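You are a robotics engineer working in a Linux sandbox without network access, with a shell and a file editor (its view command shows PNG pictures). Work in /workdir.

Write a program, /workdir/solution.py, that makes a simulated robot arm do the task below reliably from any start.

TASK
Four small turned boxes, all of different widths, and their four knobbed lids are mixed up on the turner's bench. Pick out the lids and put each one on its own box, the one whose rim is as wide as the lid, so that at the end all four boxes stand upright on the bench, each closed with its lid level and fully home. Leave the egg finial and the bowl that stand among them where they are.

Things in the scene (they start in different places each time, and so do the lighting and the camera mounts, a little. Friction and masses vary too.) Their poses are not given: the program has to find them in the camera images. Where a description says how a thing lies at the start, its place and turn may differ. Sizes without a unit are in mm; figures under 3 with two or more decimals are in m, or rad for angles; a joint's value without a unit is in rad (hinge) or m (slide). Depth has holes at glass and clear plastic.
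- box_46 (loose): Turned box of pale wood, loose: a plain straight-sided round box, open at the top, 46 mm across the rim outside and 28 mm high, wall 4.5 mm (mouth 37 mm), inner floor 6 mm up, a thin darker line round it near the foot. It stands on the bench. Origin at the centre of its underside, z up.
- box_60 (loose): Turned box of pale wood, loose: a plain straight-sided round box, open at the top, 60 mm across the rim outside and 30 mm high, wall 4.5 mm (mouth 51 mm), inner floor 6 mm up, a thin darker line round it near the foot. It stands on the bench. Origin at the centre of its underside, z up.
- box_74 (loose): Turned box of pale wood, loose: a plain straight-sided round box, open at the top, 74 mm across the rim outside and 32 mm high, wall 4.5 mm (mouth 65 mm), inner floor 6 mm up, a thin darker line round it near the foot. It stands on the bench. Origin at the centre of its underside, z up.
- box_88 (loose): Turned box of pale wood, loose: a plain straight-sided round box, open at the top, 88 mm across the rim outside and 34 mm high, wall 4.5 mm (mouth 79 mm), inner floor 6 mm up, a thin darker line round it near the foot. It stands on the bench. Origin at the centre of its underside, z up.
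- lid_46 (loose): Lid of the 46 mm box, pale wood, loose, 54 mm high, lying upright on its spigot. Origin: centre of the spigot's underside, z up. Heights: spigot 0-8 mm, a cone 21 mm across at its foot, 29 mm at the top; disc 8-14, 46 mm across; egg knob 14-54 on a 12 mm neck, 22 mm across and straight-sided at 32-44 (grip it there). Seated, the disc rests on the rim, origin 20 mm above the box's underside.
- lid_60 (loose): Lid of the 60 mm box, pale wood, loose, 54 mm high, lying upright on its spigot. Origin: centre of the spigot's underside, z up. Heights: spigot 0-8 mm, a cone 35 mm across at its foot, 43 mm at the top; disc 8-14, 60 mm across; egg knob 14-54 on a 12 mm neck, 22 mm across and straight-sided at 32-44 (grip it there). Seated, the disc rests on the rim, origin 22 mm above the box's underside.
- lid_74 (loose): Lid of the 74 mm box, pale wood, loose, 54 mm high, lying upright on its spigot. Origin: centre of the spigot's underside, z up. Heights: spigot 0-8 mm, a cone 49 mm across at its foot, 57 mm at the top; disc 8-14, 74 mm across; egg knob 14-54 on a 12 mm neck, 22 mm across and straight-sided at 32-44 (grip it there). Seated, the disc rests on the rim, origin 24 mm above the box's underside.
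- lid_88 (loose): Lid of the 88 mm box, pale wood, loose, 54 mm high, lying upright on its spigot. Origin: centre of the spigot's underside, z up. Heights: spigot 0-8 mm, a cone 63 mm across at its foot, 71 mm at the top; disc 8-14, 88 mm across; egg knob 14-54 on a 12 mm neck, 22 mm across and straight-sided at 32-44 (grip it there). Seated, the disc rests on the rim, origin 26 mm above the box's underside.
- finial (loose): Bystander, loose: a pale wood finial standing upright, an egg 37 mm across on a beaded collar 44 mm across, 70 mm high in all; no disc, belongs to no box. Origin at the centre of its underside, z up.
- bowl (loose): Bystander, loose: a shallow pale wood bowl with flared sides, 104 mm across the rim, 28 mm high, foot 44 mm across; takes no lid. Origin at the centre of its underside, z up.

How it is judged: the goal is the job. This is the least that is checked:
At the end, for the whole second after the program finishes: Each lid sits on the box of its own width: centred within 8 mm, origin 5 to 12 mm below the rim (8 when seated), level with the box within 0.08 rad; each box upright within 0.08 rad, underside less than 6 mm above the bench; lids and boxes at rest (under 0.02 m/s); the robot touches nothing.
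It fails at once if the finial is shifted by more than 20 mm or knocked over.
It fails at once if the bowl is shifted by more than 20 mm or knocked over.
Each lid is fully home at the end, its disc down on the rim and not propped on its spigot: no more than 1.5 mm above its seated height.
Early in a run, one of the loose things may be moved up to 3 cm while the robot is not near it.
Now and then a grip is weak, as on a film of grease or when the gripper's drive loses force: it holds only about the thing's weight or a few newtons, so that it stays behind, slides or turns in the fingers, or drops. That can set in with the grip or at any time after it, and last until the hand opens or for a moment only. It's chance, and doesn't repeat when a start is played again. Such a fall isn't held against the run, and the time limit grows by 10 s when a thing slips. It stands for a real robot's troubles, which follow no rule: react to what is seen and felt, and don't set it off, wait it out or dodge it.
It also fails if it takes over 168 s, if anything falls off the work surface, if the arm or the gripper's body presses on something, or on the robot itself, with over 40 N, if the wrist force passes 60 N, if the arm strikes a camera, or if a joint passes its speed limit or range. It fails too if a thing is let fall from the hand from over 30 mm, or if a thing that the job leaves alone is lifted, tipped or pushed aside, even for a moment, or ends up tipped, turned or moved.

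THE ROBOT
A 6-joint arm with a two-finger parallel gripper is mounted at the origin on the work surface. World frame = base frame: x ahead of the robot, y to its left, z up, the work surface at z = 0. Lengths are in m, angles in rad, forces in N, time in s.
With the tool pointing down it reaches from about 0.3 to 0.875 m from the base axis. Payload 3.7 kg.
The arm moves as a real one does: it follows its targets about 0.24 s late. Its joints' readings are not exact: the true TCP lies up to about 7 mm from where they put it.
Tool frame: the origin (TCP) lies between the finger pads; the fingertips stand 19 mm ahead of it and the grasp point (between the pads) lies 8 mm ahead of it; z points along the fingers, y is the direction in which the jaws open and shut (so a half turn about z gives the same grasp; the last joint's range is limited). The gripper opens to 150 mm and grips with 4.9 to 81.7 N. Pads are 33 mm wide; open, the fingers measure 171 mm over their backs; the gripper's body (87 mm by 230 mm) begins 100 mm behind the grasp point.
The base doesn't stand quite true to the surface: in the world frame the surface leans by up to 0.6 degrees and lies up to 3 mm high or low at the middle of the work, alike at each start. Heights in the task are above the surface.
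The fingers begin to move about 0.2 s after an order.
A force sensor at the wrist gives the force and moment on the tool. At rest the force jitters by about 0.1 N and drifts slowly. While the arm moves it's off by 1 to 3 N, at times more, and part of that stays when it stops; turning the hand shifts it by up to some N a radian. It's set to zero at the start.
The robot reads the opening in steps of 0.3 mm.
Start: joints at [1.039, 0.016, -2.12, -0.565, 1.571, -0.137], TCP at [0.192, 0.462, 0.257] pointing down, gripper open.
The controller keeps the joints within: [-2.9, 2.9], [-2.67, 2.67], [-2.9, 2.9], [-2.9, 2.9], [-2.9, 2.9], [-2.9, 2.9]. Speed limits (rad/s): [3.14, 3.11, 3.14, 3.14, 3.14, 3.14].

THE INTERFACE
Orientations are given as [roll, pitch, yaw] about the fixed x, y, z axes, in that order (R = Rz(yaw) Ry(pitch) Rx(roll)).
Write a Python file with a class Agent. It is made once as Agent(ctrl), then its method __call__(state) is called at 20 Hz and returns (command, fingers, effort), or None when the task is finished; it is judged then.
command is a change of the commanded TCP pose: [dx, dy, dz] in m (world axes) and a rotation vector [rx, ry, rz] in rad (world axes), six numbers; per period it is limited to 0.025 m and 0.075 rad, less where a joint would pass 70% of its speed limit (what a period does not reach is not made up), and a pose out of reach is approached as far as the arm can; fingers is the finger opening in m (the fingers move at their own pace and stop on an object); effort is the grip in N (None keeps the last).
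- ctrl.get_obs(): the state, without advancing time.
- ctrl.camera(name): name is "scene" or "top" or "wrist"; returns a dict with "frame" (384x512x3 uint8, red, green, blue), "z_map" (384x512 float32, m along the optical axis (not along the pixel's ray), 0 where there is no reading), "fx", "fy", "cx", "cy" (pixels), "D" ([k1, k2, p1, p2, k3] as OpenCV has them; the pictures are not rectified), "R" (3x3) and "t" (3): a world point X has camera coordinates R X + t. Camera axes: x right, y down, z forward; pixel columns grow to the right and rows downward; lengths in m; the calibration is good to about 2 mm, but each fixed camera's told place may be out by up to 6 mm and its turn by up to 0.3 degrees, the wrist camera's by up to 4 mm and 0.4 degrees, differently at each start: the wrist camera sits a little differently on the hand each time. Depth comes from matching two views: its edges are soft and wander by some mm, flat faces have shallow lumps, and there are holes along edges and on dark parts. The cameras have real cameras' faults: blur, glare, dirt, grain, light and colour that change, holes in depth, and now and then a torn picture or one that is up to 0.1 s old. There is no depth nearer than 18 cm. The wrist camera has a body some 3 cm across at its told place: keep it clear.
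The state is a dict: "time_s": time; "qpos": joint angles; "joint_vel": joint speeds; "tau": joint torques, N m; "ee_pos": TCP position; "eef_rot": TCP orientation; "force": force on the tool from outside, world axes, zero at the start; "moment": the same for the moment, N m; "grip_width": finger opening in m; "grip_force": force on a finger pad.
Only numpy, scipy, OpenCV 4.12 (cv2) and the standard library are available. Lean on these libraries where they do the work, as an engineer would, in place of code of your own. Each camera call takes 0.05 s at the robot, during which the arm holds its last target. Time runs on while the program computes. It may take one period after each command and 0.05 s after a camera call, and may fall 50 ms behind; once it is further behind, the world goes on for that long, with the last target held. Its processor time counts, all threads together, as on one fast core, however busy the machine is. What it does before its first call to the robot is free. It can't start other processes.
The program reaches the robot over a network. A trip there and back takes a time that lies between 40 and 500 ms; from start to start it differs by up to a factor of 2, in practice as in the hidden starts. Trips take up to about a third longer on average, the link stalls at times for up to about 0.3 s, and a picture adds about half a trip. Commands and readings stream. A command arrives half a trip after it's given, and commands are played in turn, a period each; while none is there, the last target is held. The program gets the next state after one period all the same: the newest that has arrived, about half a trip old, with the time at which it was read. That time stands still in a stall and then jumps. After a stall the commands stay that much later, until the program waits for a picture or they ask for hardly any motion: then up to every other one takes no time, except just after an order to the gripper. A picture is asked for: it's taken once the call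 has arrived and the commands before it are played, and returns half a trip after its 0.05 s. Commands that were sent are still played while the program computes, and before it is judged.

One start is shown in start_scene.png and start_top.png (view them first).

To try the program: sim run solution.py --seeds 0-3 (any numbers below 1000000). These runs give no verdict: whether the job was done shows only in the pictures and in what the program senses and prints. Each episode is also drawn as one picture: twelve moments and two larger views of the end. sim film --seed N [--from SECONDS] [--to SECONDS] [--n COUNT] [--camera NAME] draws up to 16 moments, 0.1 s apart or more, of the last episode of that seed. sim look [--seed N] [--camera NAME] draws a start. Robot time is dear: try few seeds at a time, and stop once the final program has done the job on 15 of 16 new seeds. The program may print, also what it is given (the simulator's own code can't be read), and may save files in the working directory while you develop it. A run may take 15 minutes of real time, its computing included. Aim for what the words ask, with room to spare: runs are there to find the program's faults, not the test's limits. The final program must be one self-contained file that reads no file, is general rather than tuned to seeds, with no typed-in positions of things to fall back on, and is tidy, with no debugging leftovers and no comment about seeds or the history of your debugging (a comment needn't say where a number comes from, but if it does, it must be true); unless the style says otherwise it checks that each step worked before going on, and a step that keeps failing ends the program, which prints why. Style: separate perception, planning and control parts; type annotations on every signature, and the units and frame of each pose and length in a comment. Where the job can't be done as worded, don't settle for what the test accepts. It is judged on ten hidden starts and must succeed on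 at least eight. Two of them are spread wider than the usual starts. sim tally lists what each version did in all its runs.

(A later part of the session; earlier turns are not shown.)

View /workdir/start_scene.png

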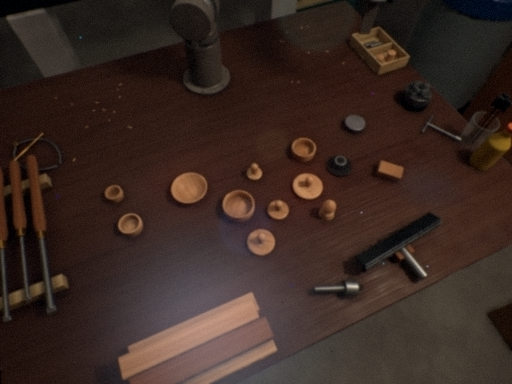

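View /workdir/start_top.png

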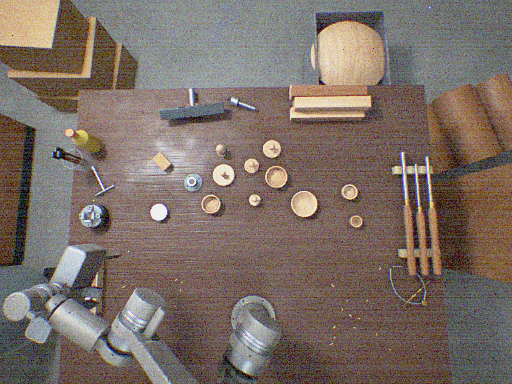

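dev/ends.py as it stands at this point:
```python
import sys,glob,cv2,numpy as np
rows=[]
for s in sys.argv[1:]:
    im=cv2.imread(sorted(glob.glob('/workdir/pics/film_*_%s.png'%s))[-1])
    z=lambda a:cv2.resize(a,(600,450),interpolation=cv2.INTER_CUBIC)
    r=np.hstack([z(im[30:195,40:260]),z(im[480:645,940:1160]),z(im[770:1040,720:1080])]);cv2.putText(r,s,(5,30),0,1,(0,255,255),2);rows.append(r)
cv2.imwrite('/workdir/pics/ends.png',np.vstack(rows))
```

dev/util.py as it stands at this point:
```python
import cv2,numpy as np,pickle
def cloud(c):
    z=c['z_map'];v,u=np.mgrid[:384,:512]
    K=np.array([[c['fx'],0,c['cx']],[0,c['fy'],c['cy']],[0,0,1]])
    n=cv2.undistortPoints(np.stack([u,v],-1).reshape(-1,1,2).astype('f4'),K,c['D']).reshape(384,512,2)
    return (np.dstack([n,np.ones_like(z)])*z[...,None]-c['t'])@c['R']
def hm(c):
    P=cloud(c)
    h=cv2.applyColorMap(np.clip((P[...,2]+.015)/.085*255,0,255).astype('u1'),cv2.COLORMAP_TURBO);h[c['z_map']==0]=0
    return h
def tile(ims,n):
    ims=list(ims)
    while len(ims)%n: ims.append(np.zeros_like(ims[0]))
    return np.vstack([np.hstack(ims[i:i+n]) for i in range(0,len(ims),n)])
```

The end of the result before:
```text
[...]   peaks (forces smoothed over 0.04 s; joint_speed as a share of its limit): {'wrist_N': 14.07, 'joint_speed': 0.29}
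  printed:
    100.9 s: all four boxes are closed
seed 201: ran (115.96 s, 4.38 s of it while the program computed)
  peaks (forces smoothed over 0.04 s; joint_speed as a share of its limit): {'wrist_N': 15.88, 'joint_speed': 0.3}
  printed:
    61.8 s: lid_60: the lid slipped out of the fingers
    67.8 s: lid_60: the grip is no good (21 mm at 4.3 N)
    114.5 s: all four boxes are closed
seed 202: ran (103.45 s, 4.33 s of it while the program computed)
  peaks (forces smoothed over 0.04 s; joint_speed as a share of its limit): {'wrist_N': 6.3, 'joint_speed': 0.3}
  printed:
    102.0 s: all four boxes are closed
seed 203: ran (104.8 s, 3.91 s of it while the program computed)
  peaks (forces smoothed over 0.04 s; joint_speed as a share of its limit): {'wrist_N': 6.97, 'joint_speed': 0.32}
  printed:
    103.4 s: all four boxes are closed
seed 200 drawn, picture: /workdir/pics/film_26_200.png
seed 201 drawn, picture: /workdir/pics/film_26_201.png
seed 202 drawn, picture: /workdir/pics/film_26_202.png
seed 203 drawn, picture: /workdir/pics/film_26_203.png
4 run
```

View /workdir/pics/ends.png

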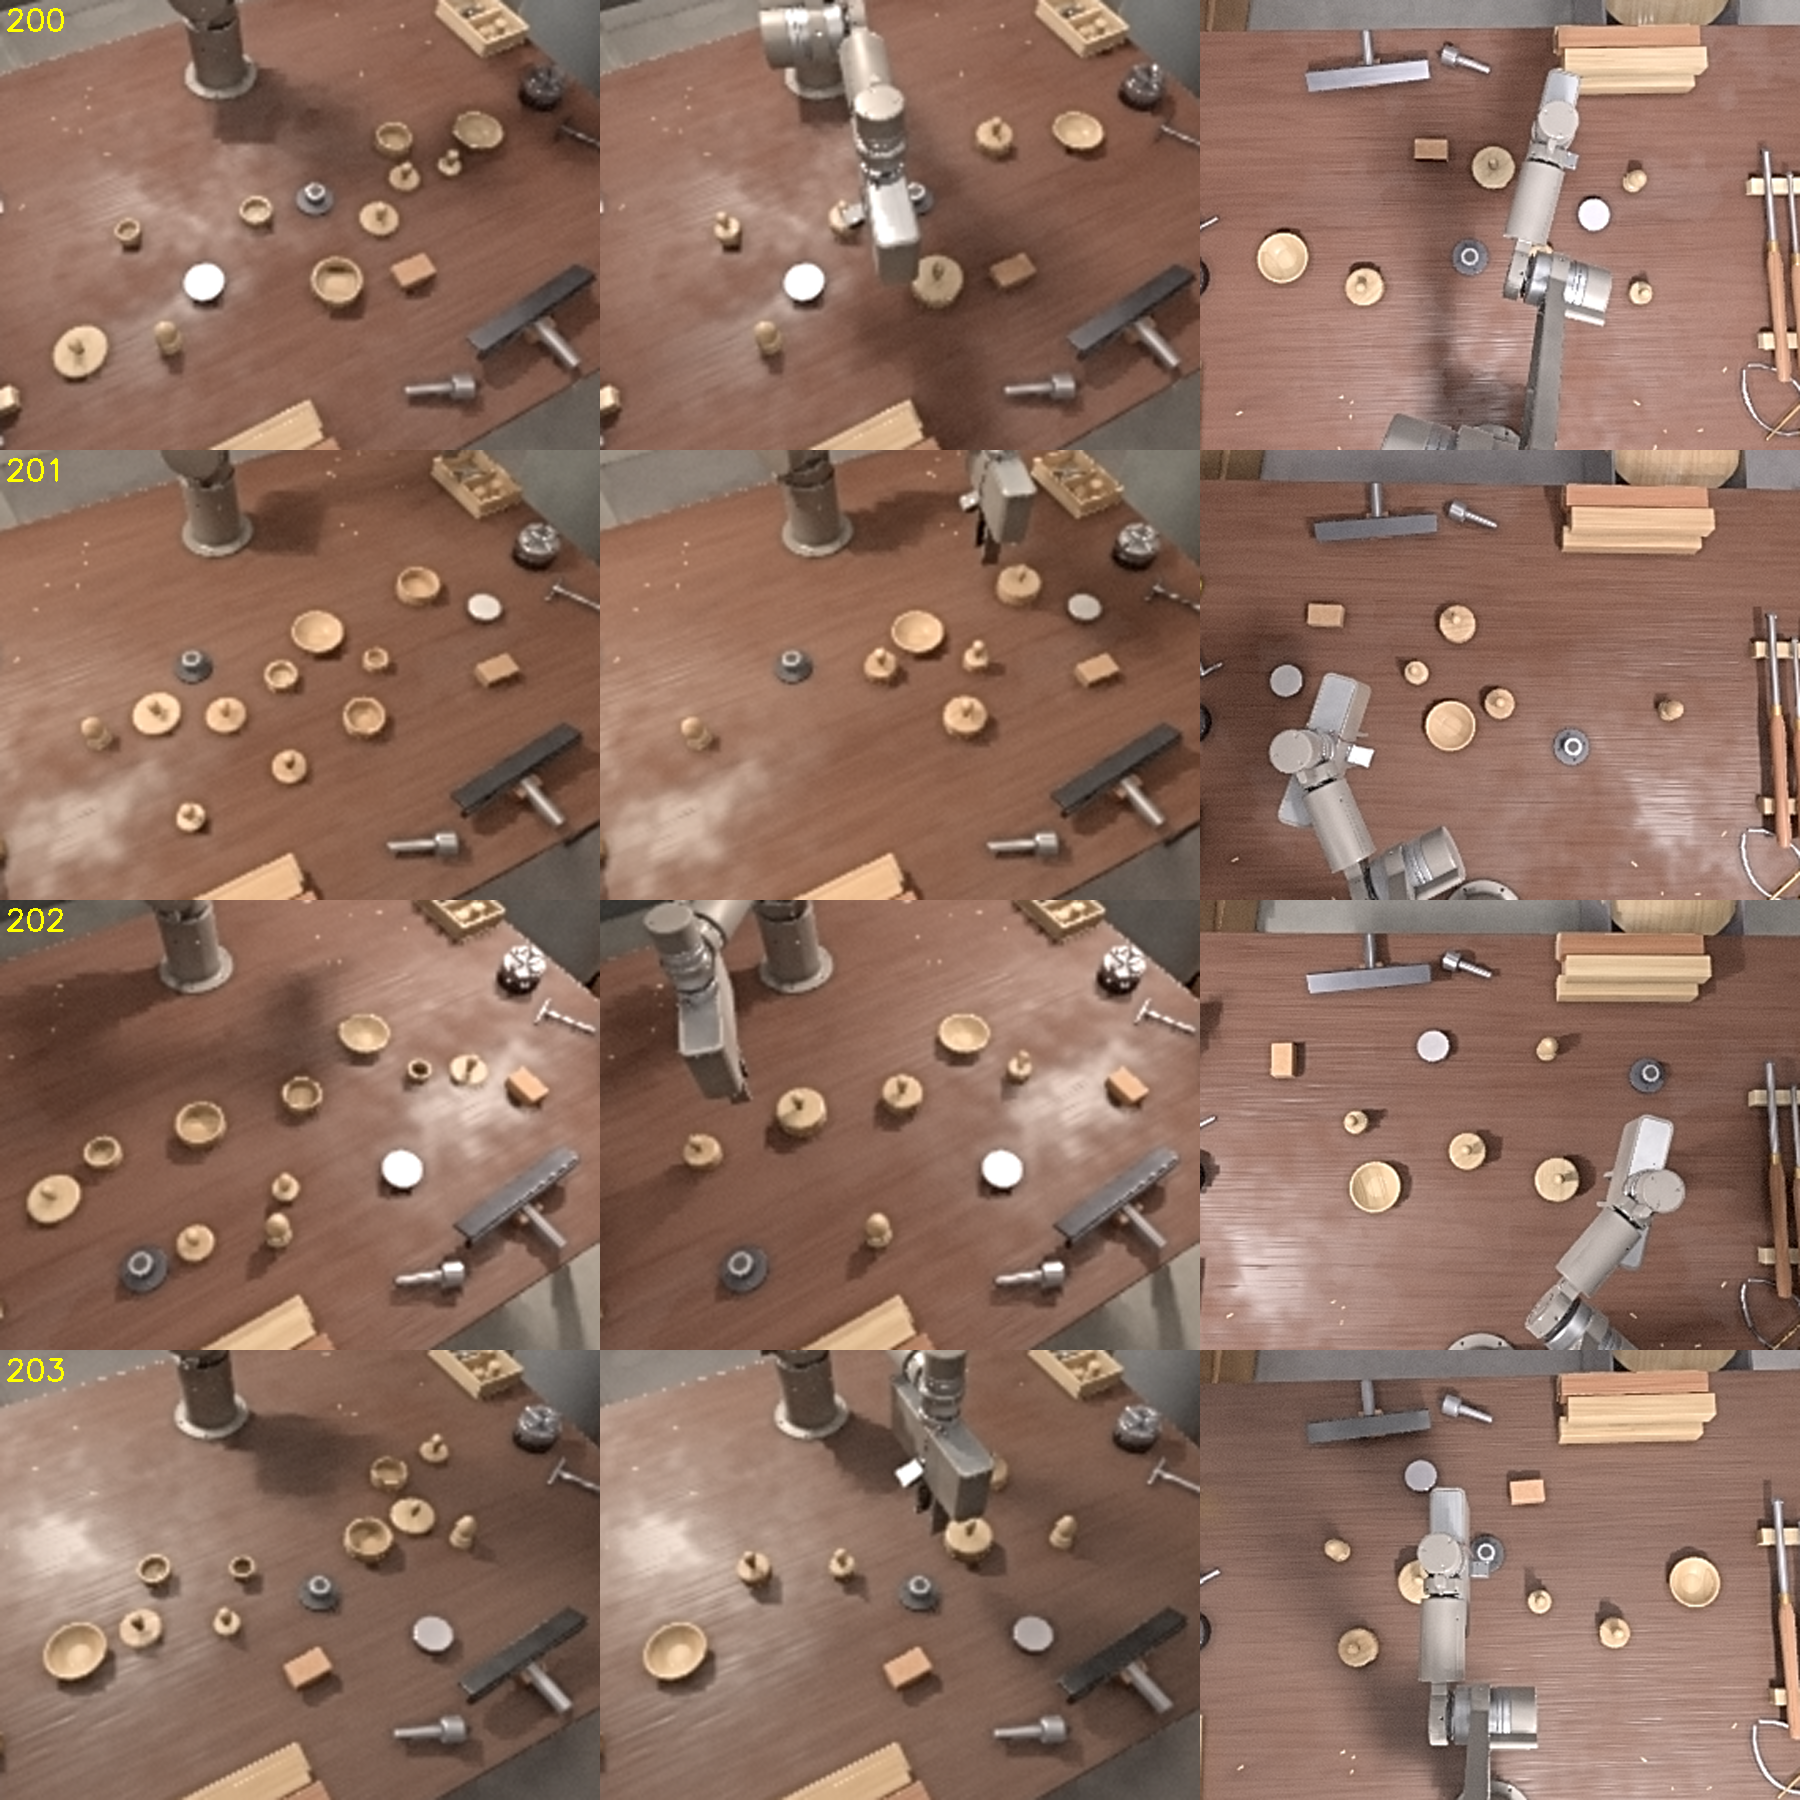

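```bash
cd /workdir; sim run solution.py --seeds 204-207;  python3 dev/ends.py 204 205 206 207
```

View /workdir/pics/ends.png

```text
seed 204: ran (109.87 s, 4.02 s of it while the program computed)
  peaks (forces smoothed over 0.04 s; joint_speed as a share of its limit): {'wrist_N': 7.84, 'joint_speed': 0.38}
  printed:
    108.4 s: all four boxes are closed
seed 205: ran (106.8 s, 3.77 s of it while the program computed)
  peaks (forces smoothed over 0.04 s; joint_speed as a share of its limit): {'wrist_N': 20.83, 'joint_speed': 0.3}
  printed:
    105.3 s: all four boxes are closed
seed 206: ran (106.66 s, 3.73 s of it while the program computed)
  peaks (forces smoothed over 0.04 s; joint_speed as a share of its limit): {'wrist_N': 10.21, 'joint_speed': 0.29}
  printed:
    105.2 s: all four boxes are closed
seed 207: ran (114.73 s, 3.42 s of it while the program computed)
  peaks (forces smoothed over 0.04 s; joint_speed as a share of its limit): {'wrist_N': 18.15, 'joint_speed': 0.3}
  printed:
    113.3 s: all four boxes are closed
seed 204 drawn, picture: /workdir/pics/film_30_204.png
seed 205 drawn, picture: /workdir/pics/film_30_205.png
seed 206 drawn, picture: /workdir/pics/film_30_206.png
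seed 207 drawn, picture: /workdir/pics/film_30_207.png
4 run
```

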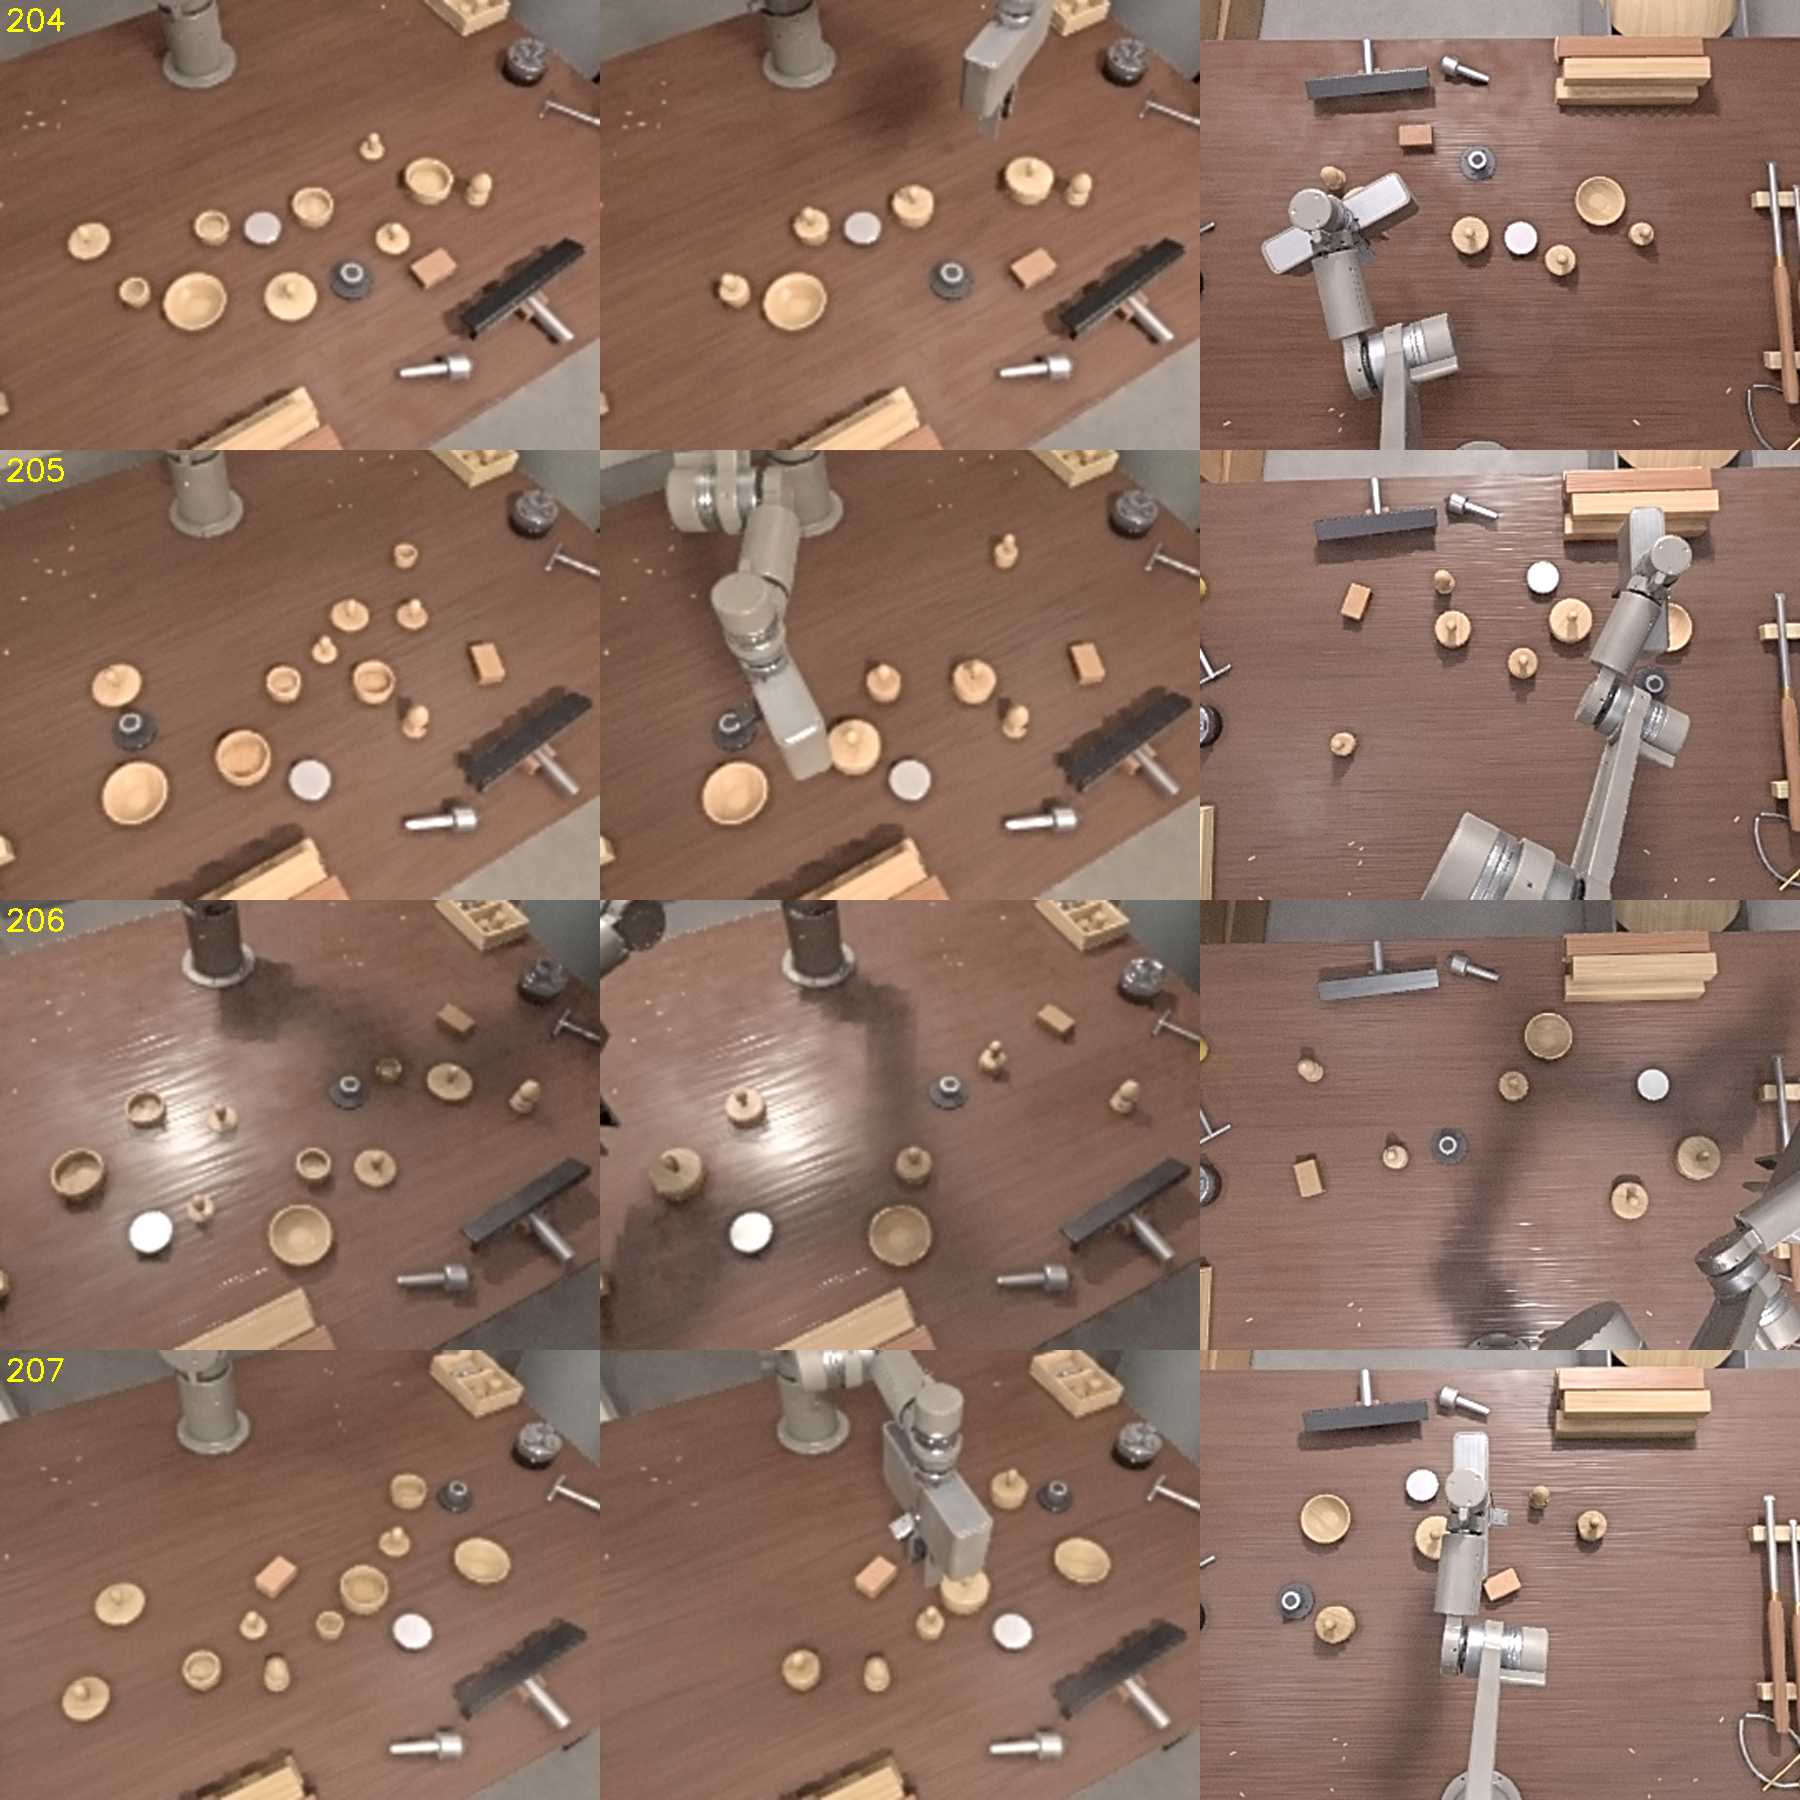

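```bash
cd /workdir; sim run solution.py --seeds 208-211;  python3 dev/ends.py 208 209 210 211; cd dev; python3 -c "
from util import *
np.set_printoptions(precision=1,suppress=True,linewidth=200)
for s in (24,25,26):
  log,pics=pickle.load(open('../data/r%d.pkl'%s,'rb'))
  F=np.array([np.linalg.norm(l[0]['force']) for l in log]);i=F.argmax();print(s)
  for st,p,o in log[i-8:i+4]: print('%.2f'%st['time_s'],st['ee_pos']*1e3,p*1e3,st['force'],'%.4f %.1f'%(st['grip_width'],st['grip_force']))
"
```

View /workdir/pics/ends.png

```text
seed 208: ran (109.45 s, 3.98 s of it while the program computed)
  peaks (forces smoothed over 0.04 s; joint_speed as a share of its limit): {'wrist_N': 6.32, 'joint_speed': 0.3}
  printed:
    108.0 s: all four boxes are closed
seed 209: ran (126.55 s, 4.3 s of it while the program computed)
  peaks (forces smoothed over 0.04 s; joint_speed as a share of its limit): {'wrist_N': 16.27, 'joint_speed': 0.3}
  printed:
    43.2 s: lid_74: the grip is no good (21 mm at 2.6 N)
    93.8 s: lid_46: the grip is no good (21 mm at 6.1 N)
    125.1 s: all four boxes are closed
seed 210: ran (104.02 s, 4.09 s of it while the program computed)
  peaks (forces smoothed over 0.04 s; joint_speed as a share of its limit): {'wrist_N': 8.85, 'joint_speed': 0.27}
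  printed:
    102.6 s: all four boxes are closed
seed 211: ran (102.2 s, 3.49 s of it while the program computed)
  peaks (forces smoothed over 0.04 s; joint_speed as a share of its limit): {'wrist_N': 6.29, 'joint_speed': 0.3}
  printed:
    100.8 s: all four boxes are closed
seed 208 drawn, picture: /workdir/pics/film_34_208.png
seed 209 drawn, picture: /workdir/pics/film_34_209.png
seed 210 drawn, picture: /workdir/pics/film_34_210.png
seed 211 drawn, picture: /workdir/pics/film_34_211.png
4 run
24
91.16 [477.8 229.5  45. ] [477.9 229.   40. ] [ 0.1  0.8 -0.5] 0.0212 13.0
91.21 [477.8 229.5  44.5] [477.9 229.   40. ] [-0.3  0.9 -0.4] 0.0212 13.0
91.28 [478.1 229.6  44.2] [477.9 229.   44.2] [0.1 0.2 2.7] 0.0212 13.0
91.32 [478.3 229.7  44.1] [477.9 229.   44.2] [0.4 0.6 5. ] 0.0212 13.0
91.37 [478.5 229.8  44. ] [477.9 229.   44.2] [0.1 0.5 7.6] 0.0212 13.0
91.42 [478.8 229.8  44. ] [477.9 229.   44.2] [-0.5  0.2  9.9] 0.0212 13.0
91.47 [479.  229.9  43.9] [477.9 229.   44.2] [-1.2 -0.6 12.6] 0.0212 13.0
91.51 [479.2 229.9  43.8] [477.9 229.   44.2] [-2.1 -1.4 14.5] 0.0212 13.0
91.55 [479.3 229.9  43.8] [477.9 229.   44.2] [-2.6 -2.  16.2] 0.0212 13.0
91.60 [479.4 229.9  43.8] [477.9 229.   44.2] [-2.6 -1.5 14.9] 0.0212 13.0
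91.66 [479.4 229.9  43.8] [477.9 229.   44.2] [-1.3 -0.5 10. ] 0.0212 13.0
91.72 [479.2 229.8  43.9] [477.9 229.   44.2] [-0.2 -0.2  5.4] 0.0212 13.0
25
98.67 [ 347.  -246.9   70.9] [ 347.1 -247.2   67.9] [ 0.3  0.1 -1. ] 0.0215 13.0
98.72 [ 347.  -246.9   70.9] [ 347.1 -247.2   67.9] [0.3 0.1 0.3] 0.0215 13.0
98.78 [ 347.2 -247.1   70.8] [ 347.1 -247.2   70.8] [-1.5  1.7  5.5] 0.0215 13.0
98.82 [ 347.4 -247.3   70.8] [ 347.1 -247.2   70.8] [-1.9  2.4  9.6] 0.0215 13.0
98.87 [ 347.7 -247.5   70.7] [ 347.1 -247.2   70.8] [-2.7  3.5 13.9] 0.0215 13.0
98.90 [ 347.8 -247.7   70.7] [ 347.1 -247.2   70.8] [-3.2  3.7 16.8] 0.0215 13.0
98.97 [ 348.2 -248.1   70.6] [ 347.1 -247.2   70.8] [-4.1  5.1 22.6] 0.0215 13.0
99.01 [ 348.3 -248.2   70.6] [ 347.1 -247.2   70.8] [-4.6  5.2 24.2] 0.0215 13.0
99.06 [ 348.4 -248.2   70.6] [ 347.1 -247.2   70.8] [-4.8  5.4 24.2] 0.0215 13.0
99.11 [ 348.3 -248.2   70.7] [ 347.1 -247.2   70.8] [-1.3  2.9 16.5] 0.0215 13.0
99.15 [ 348.2 -248.1   70.7] [ 347.1 -247.2   70.8] [ 2.1 -1.4  9. ] 0.0215 13.0
99.19 [ 348.1 -248.    70.8] [ 347.1 -247.2   70.8] [ 1.7 -1.6  6.7] 0.0215 13.0
26
118.72 [ 276.8 -334.2   67.6] [ 277.1 -334.    64.3] [ 0.6 -0.  -0.7] 0.0215 13.0
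118.78 [ 276.8 -334.2   67. ] [ 277.1 -334.    64.3] [-0.1  0.  -0.9] 0.0215 13.0
118.83 [ 276.8 -334.2   66.5] [ 277.1 -334.    64.3] [ 0.2  0.1 -0.7] 0.0215 13.0
118.86 [ 276.8 -334.2   66.2] [ 277.1 -334.    64.3] [-0.6  0.1  1.3] 0.0215 13.0
118.92 [ 277.  -334.5   66. ] [ 277.1 -334.    66. ] [-0.4  1.2  7. ] 0.0215 13.0
118.97 [ 277.2 -334.8   65.8] [ 277.1 -334.    66. ] [-1.2  1.5  8.9] 0.0215 13.0
119.03 [ 277.3 -335.    65.7] [ 277.1 -334.    66. ] [-1.3  1.5 10.5] 0.0215 13.0
119.06 [ 277.3 -335.1   65.7] [ 277.1 -334.    66. ] [-0.9  1.4  9. ] 0.0215 13.0
119.08 [ 277.4 -335.1   65.6] [ 277.1 -334.    66. ] [-1.7  2.5 12. ] 0.0215 13.0
119.17 [ 277.4 -335.2   65.6] [ 277.1 -334.    66. ] [-1.4  2.2 11.7] 0.0215 13.0
119.22 [ 277.4 -335.2   65.7] [ 277.1 -334.    66. ] [-1.2  1.9  9.4] 0.0215 13.0
119.27 [ 277.4 -335.1   65.7] [ 277.1 -334.    66. ] [-0.5  0.5  7.8] 0.0215 13.0
```

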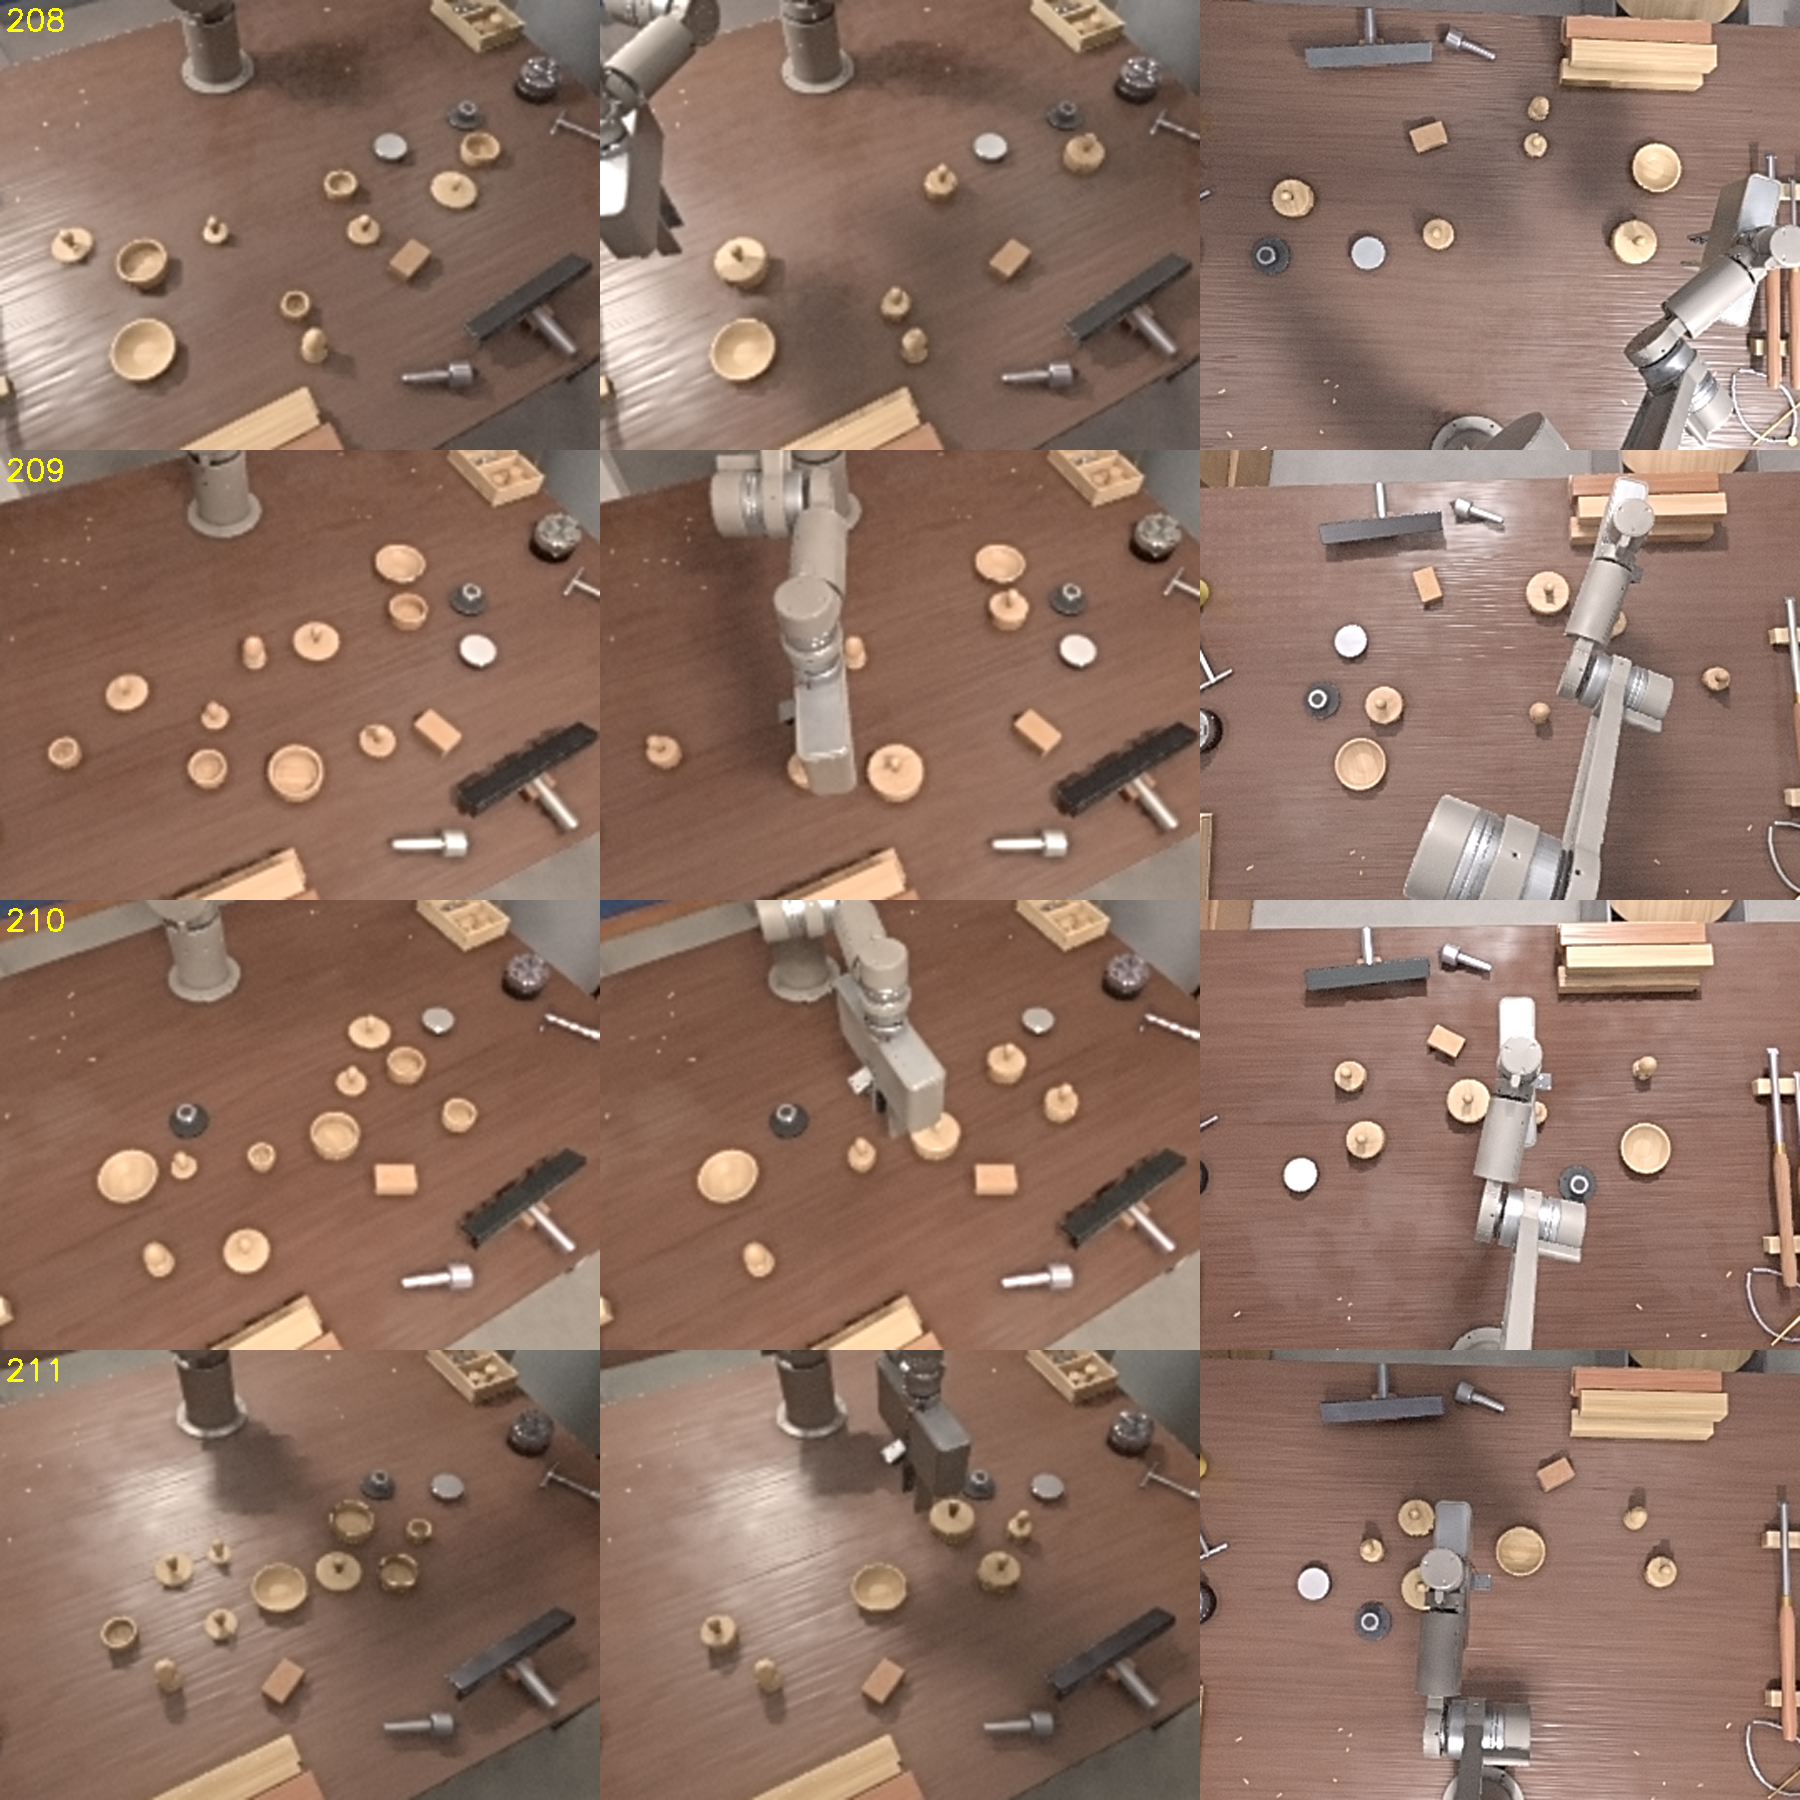

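```bash
cd /workdir; sim run solution.py --seeds 212-215;  python3 dev/ends.py 212 213 214 215; sim tally | tail -30; grep -n "open(\|pickle\|seed" solution.py
```

View /workdir/pics/ends.png

```text
seed 212: ran (111.62 s, 4.4 s of it while the program computed)
  peaks (forces smoothed over 0.04 s; joint_speed as a share of its limit): {'wrist_N': 10.58, 'joint_speed': 0.3}
  printed:
    23.1 s: lid_88: the lid slipped out of the fingers
    110.2 s: all four boxes are closed
seed 213: ran (119.38 s, 4.11 s of it while the program computed)
  peaks (forces smoothed over 0.04 s; joint_speed as a share of its limit): {'wrist_N': 19.71, 'joint_speed': 0.3}
  printed:
    23.1 s: lid_88: the lid slipped out of the fingers
    117.9 s: all four boxes are closed
seed 214: ran (108.27 s, 3.71 s of it while the program computed)
  peaks (forces smoothed over 0.04 s; joint_speed as a share of its limit): {'wrist_N': 6.26, 'joint_speed': 0.42}
  printed:
    106.8 s: all four boxes are closed
seed 215: ran (106.43 s, 3.58 s of it while the program computed)
  peaks (forces smoothed over 0.04 s; joint_speed as a share of its limit): {'wrist_N': 10.7, 'joint_speed': 0.31}
  printed:
    105.0 s: all four boxes are closed
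seed 212 drawn, picture: /workdir/pics/film_38_212.png
seed 213 drawn, picture: /workdir/pics/film_38_213.png
seed 214 drawn, picture: /workdir/pics/film_38_214.png
seed 215 drawn, picture: /workdir/pics/film_38_215.png
4 run
versions 1-1: 1 runs
version 2, dev/probe1.py: 3 runs, on seeds 1-2,5; peak wrist force 1 N, highest fall 0 mm, largest shift of a thing to be left alone 0 mm
version 3, dev/rec.py: 1 runs, on seeds 1; peak wrist force 24 N, highest fall 0 mm, largest shift of a thing to be left alone 0 mm
version 4, dev/rec.py: 4 runs, on seeds 10-13; peak wrist force 20 N, highest fall 0 mm, largest shift of a thing to be left alone 0 mm
version 5, dev/rec.py: 1 runs, on seeds 13; peak wrist force 2 N, highest fall 73 mm, largest shift of a thing to be left alone 0 mm
version 6, dev/rec.py: 1 runs, on seeds 20; peak wrist force 0 N, highest fall 0 mm, largest shift of a thing to be left alone 0 mm
version 7, dev/rec.py: 1 runs, on seeds 20; peak wrist force 10 N, highest fall 12 mm, largest shift of a thing to be left alone 0 mm
version 8, dev/rec.py: 1 runs, on seeds 21; peak wrist force 8 N, highest fall 12 mm, largest shift of a thing to be left alone 0 mm
version 9, dev/rec.py: 2 runs, on seeds 22-23; peak wrist force 50 N, highest fall 61 mm, largest shift of a thing to be left alone 0 mm
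version 10, dev/rec.py: 1 runs, on seeds 24; peak wrist force 16 N, highest fall 0 mm, largest shift of a thing to be left alone 0 mm
version 11, dev/rec.py: 2 runs, on seeds 25-26; peak wrist force 25 N, highest fall 81 mm, largest shift of a thing to be left alone 0 mm
version 12, solution.py: 4 runs, on seeds 100-103; peak wrist force 19 N, highest fall 0 mm, largest shift of a thing to be left alone 0 mm
version 13, solution.py as it stands: 16 runs, on seeds 200-215; peak wrist force 21 N, highest fall 0 mm, largest shift of a thing to be left alone 0 mm
789:            yield from self.open(width + FINGER_ROOM)
793:    def open(self, width: float) -> Steps:
968:        yield from self.arm.open(grasp.width + FINGER_ROOM)
1011:        yield from self.arm.open(width + FINGER_ROOM)
```

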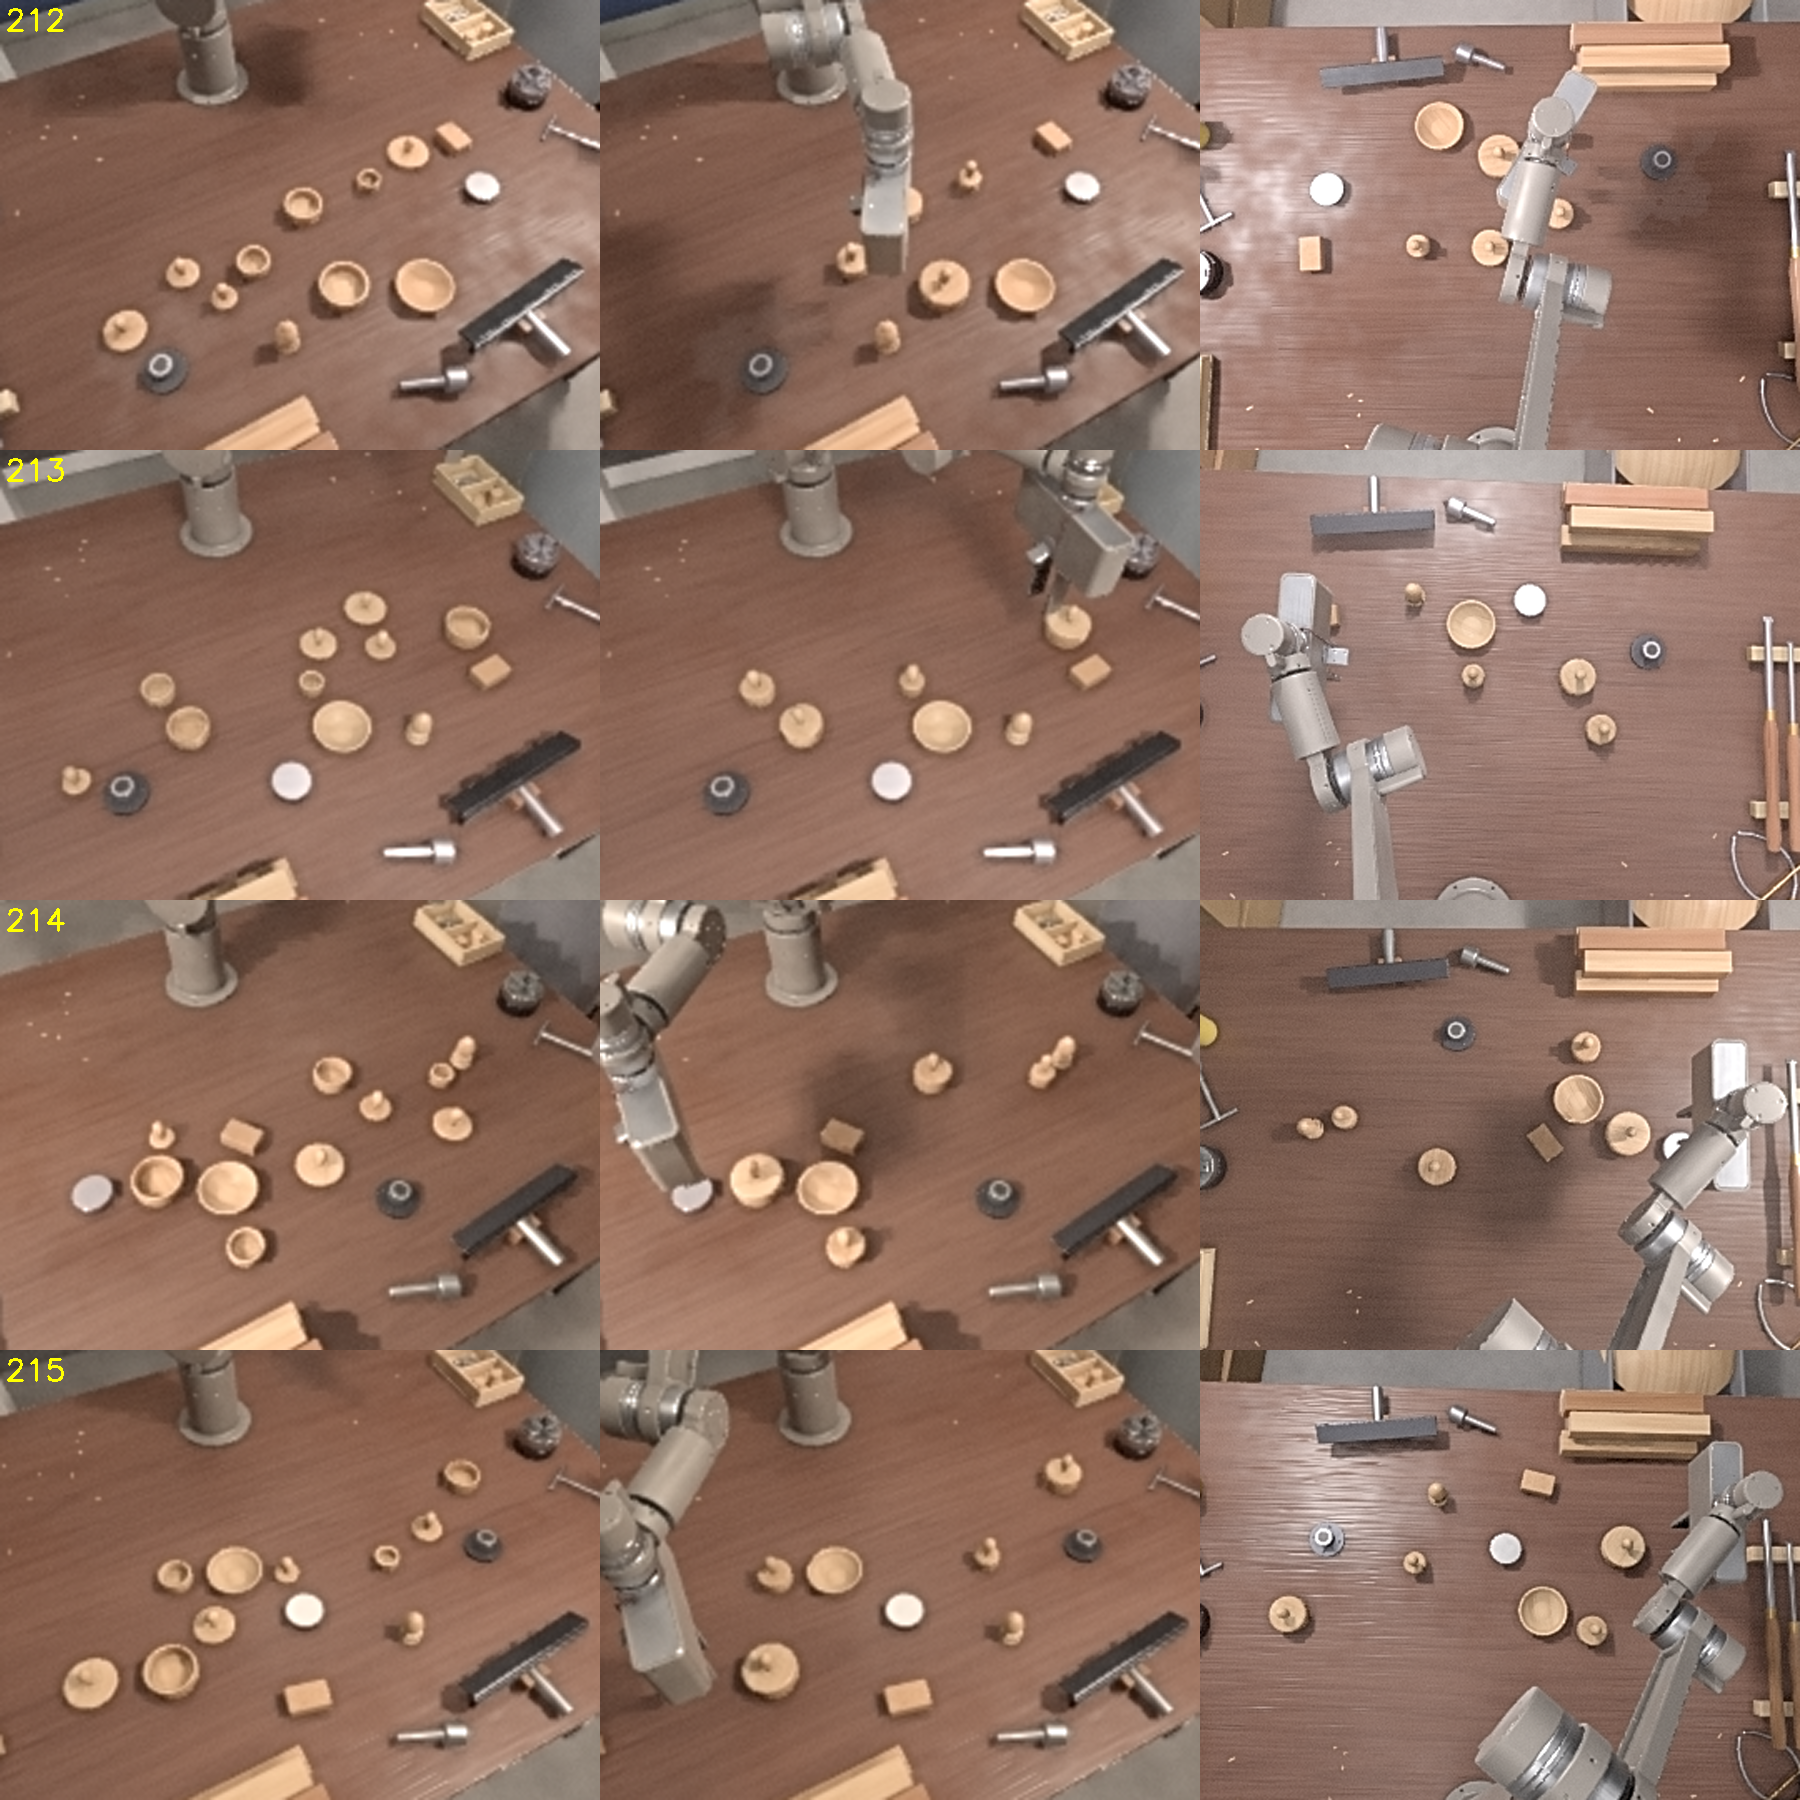

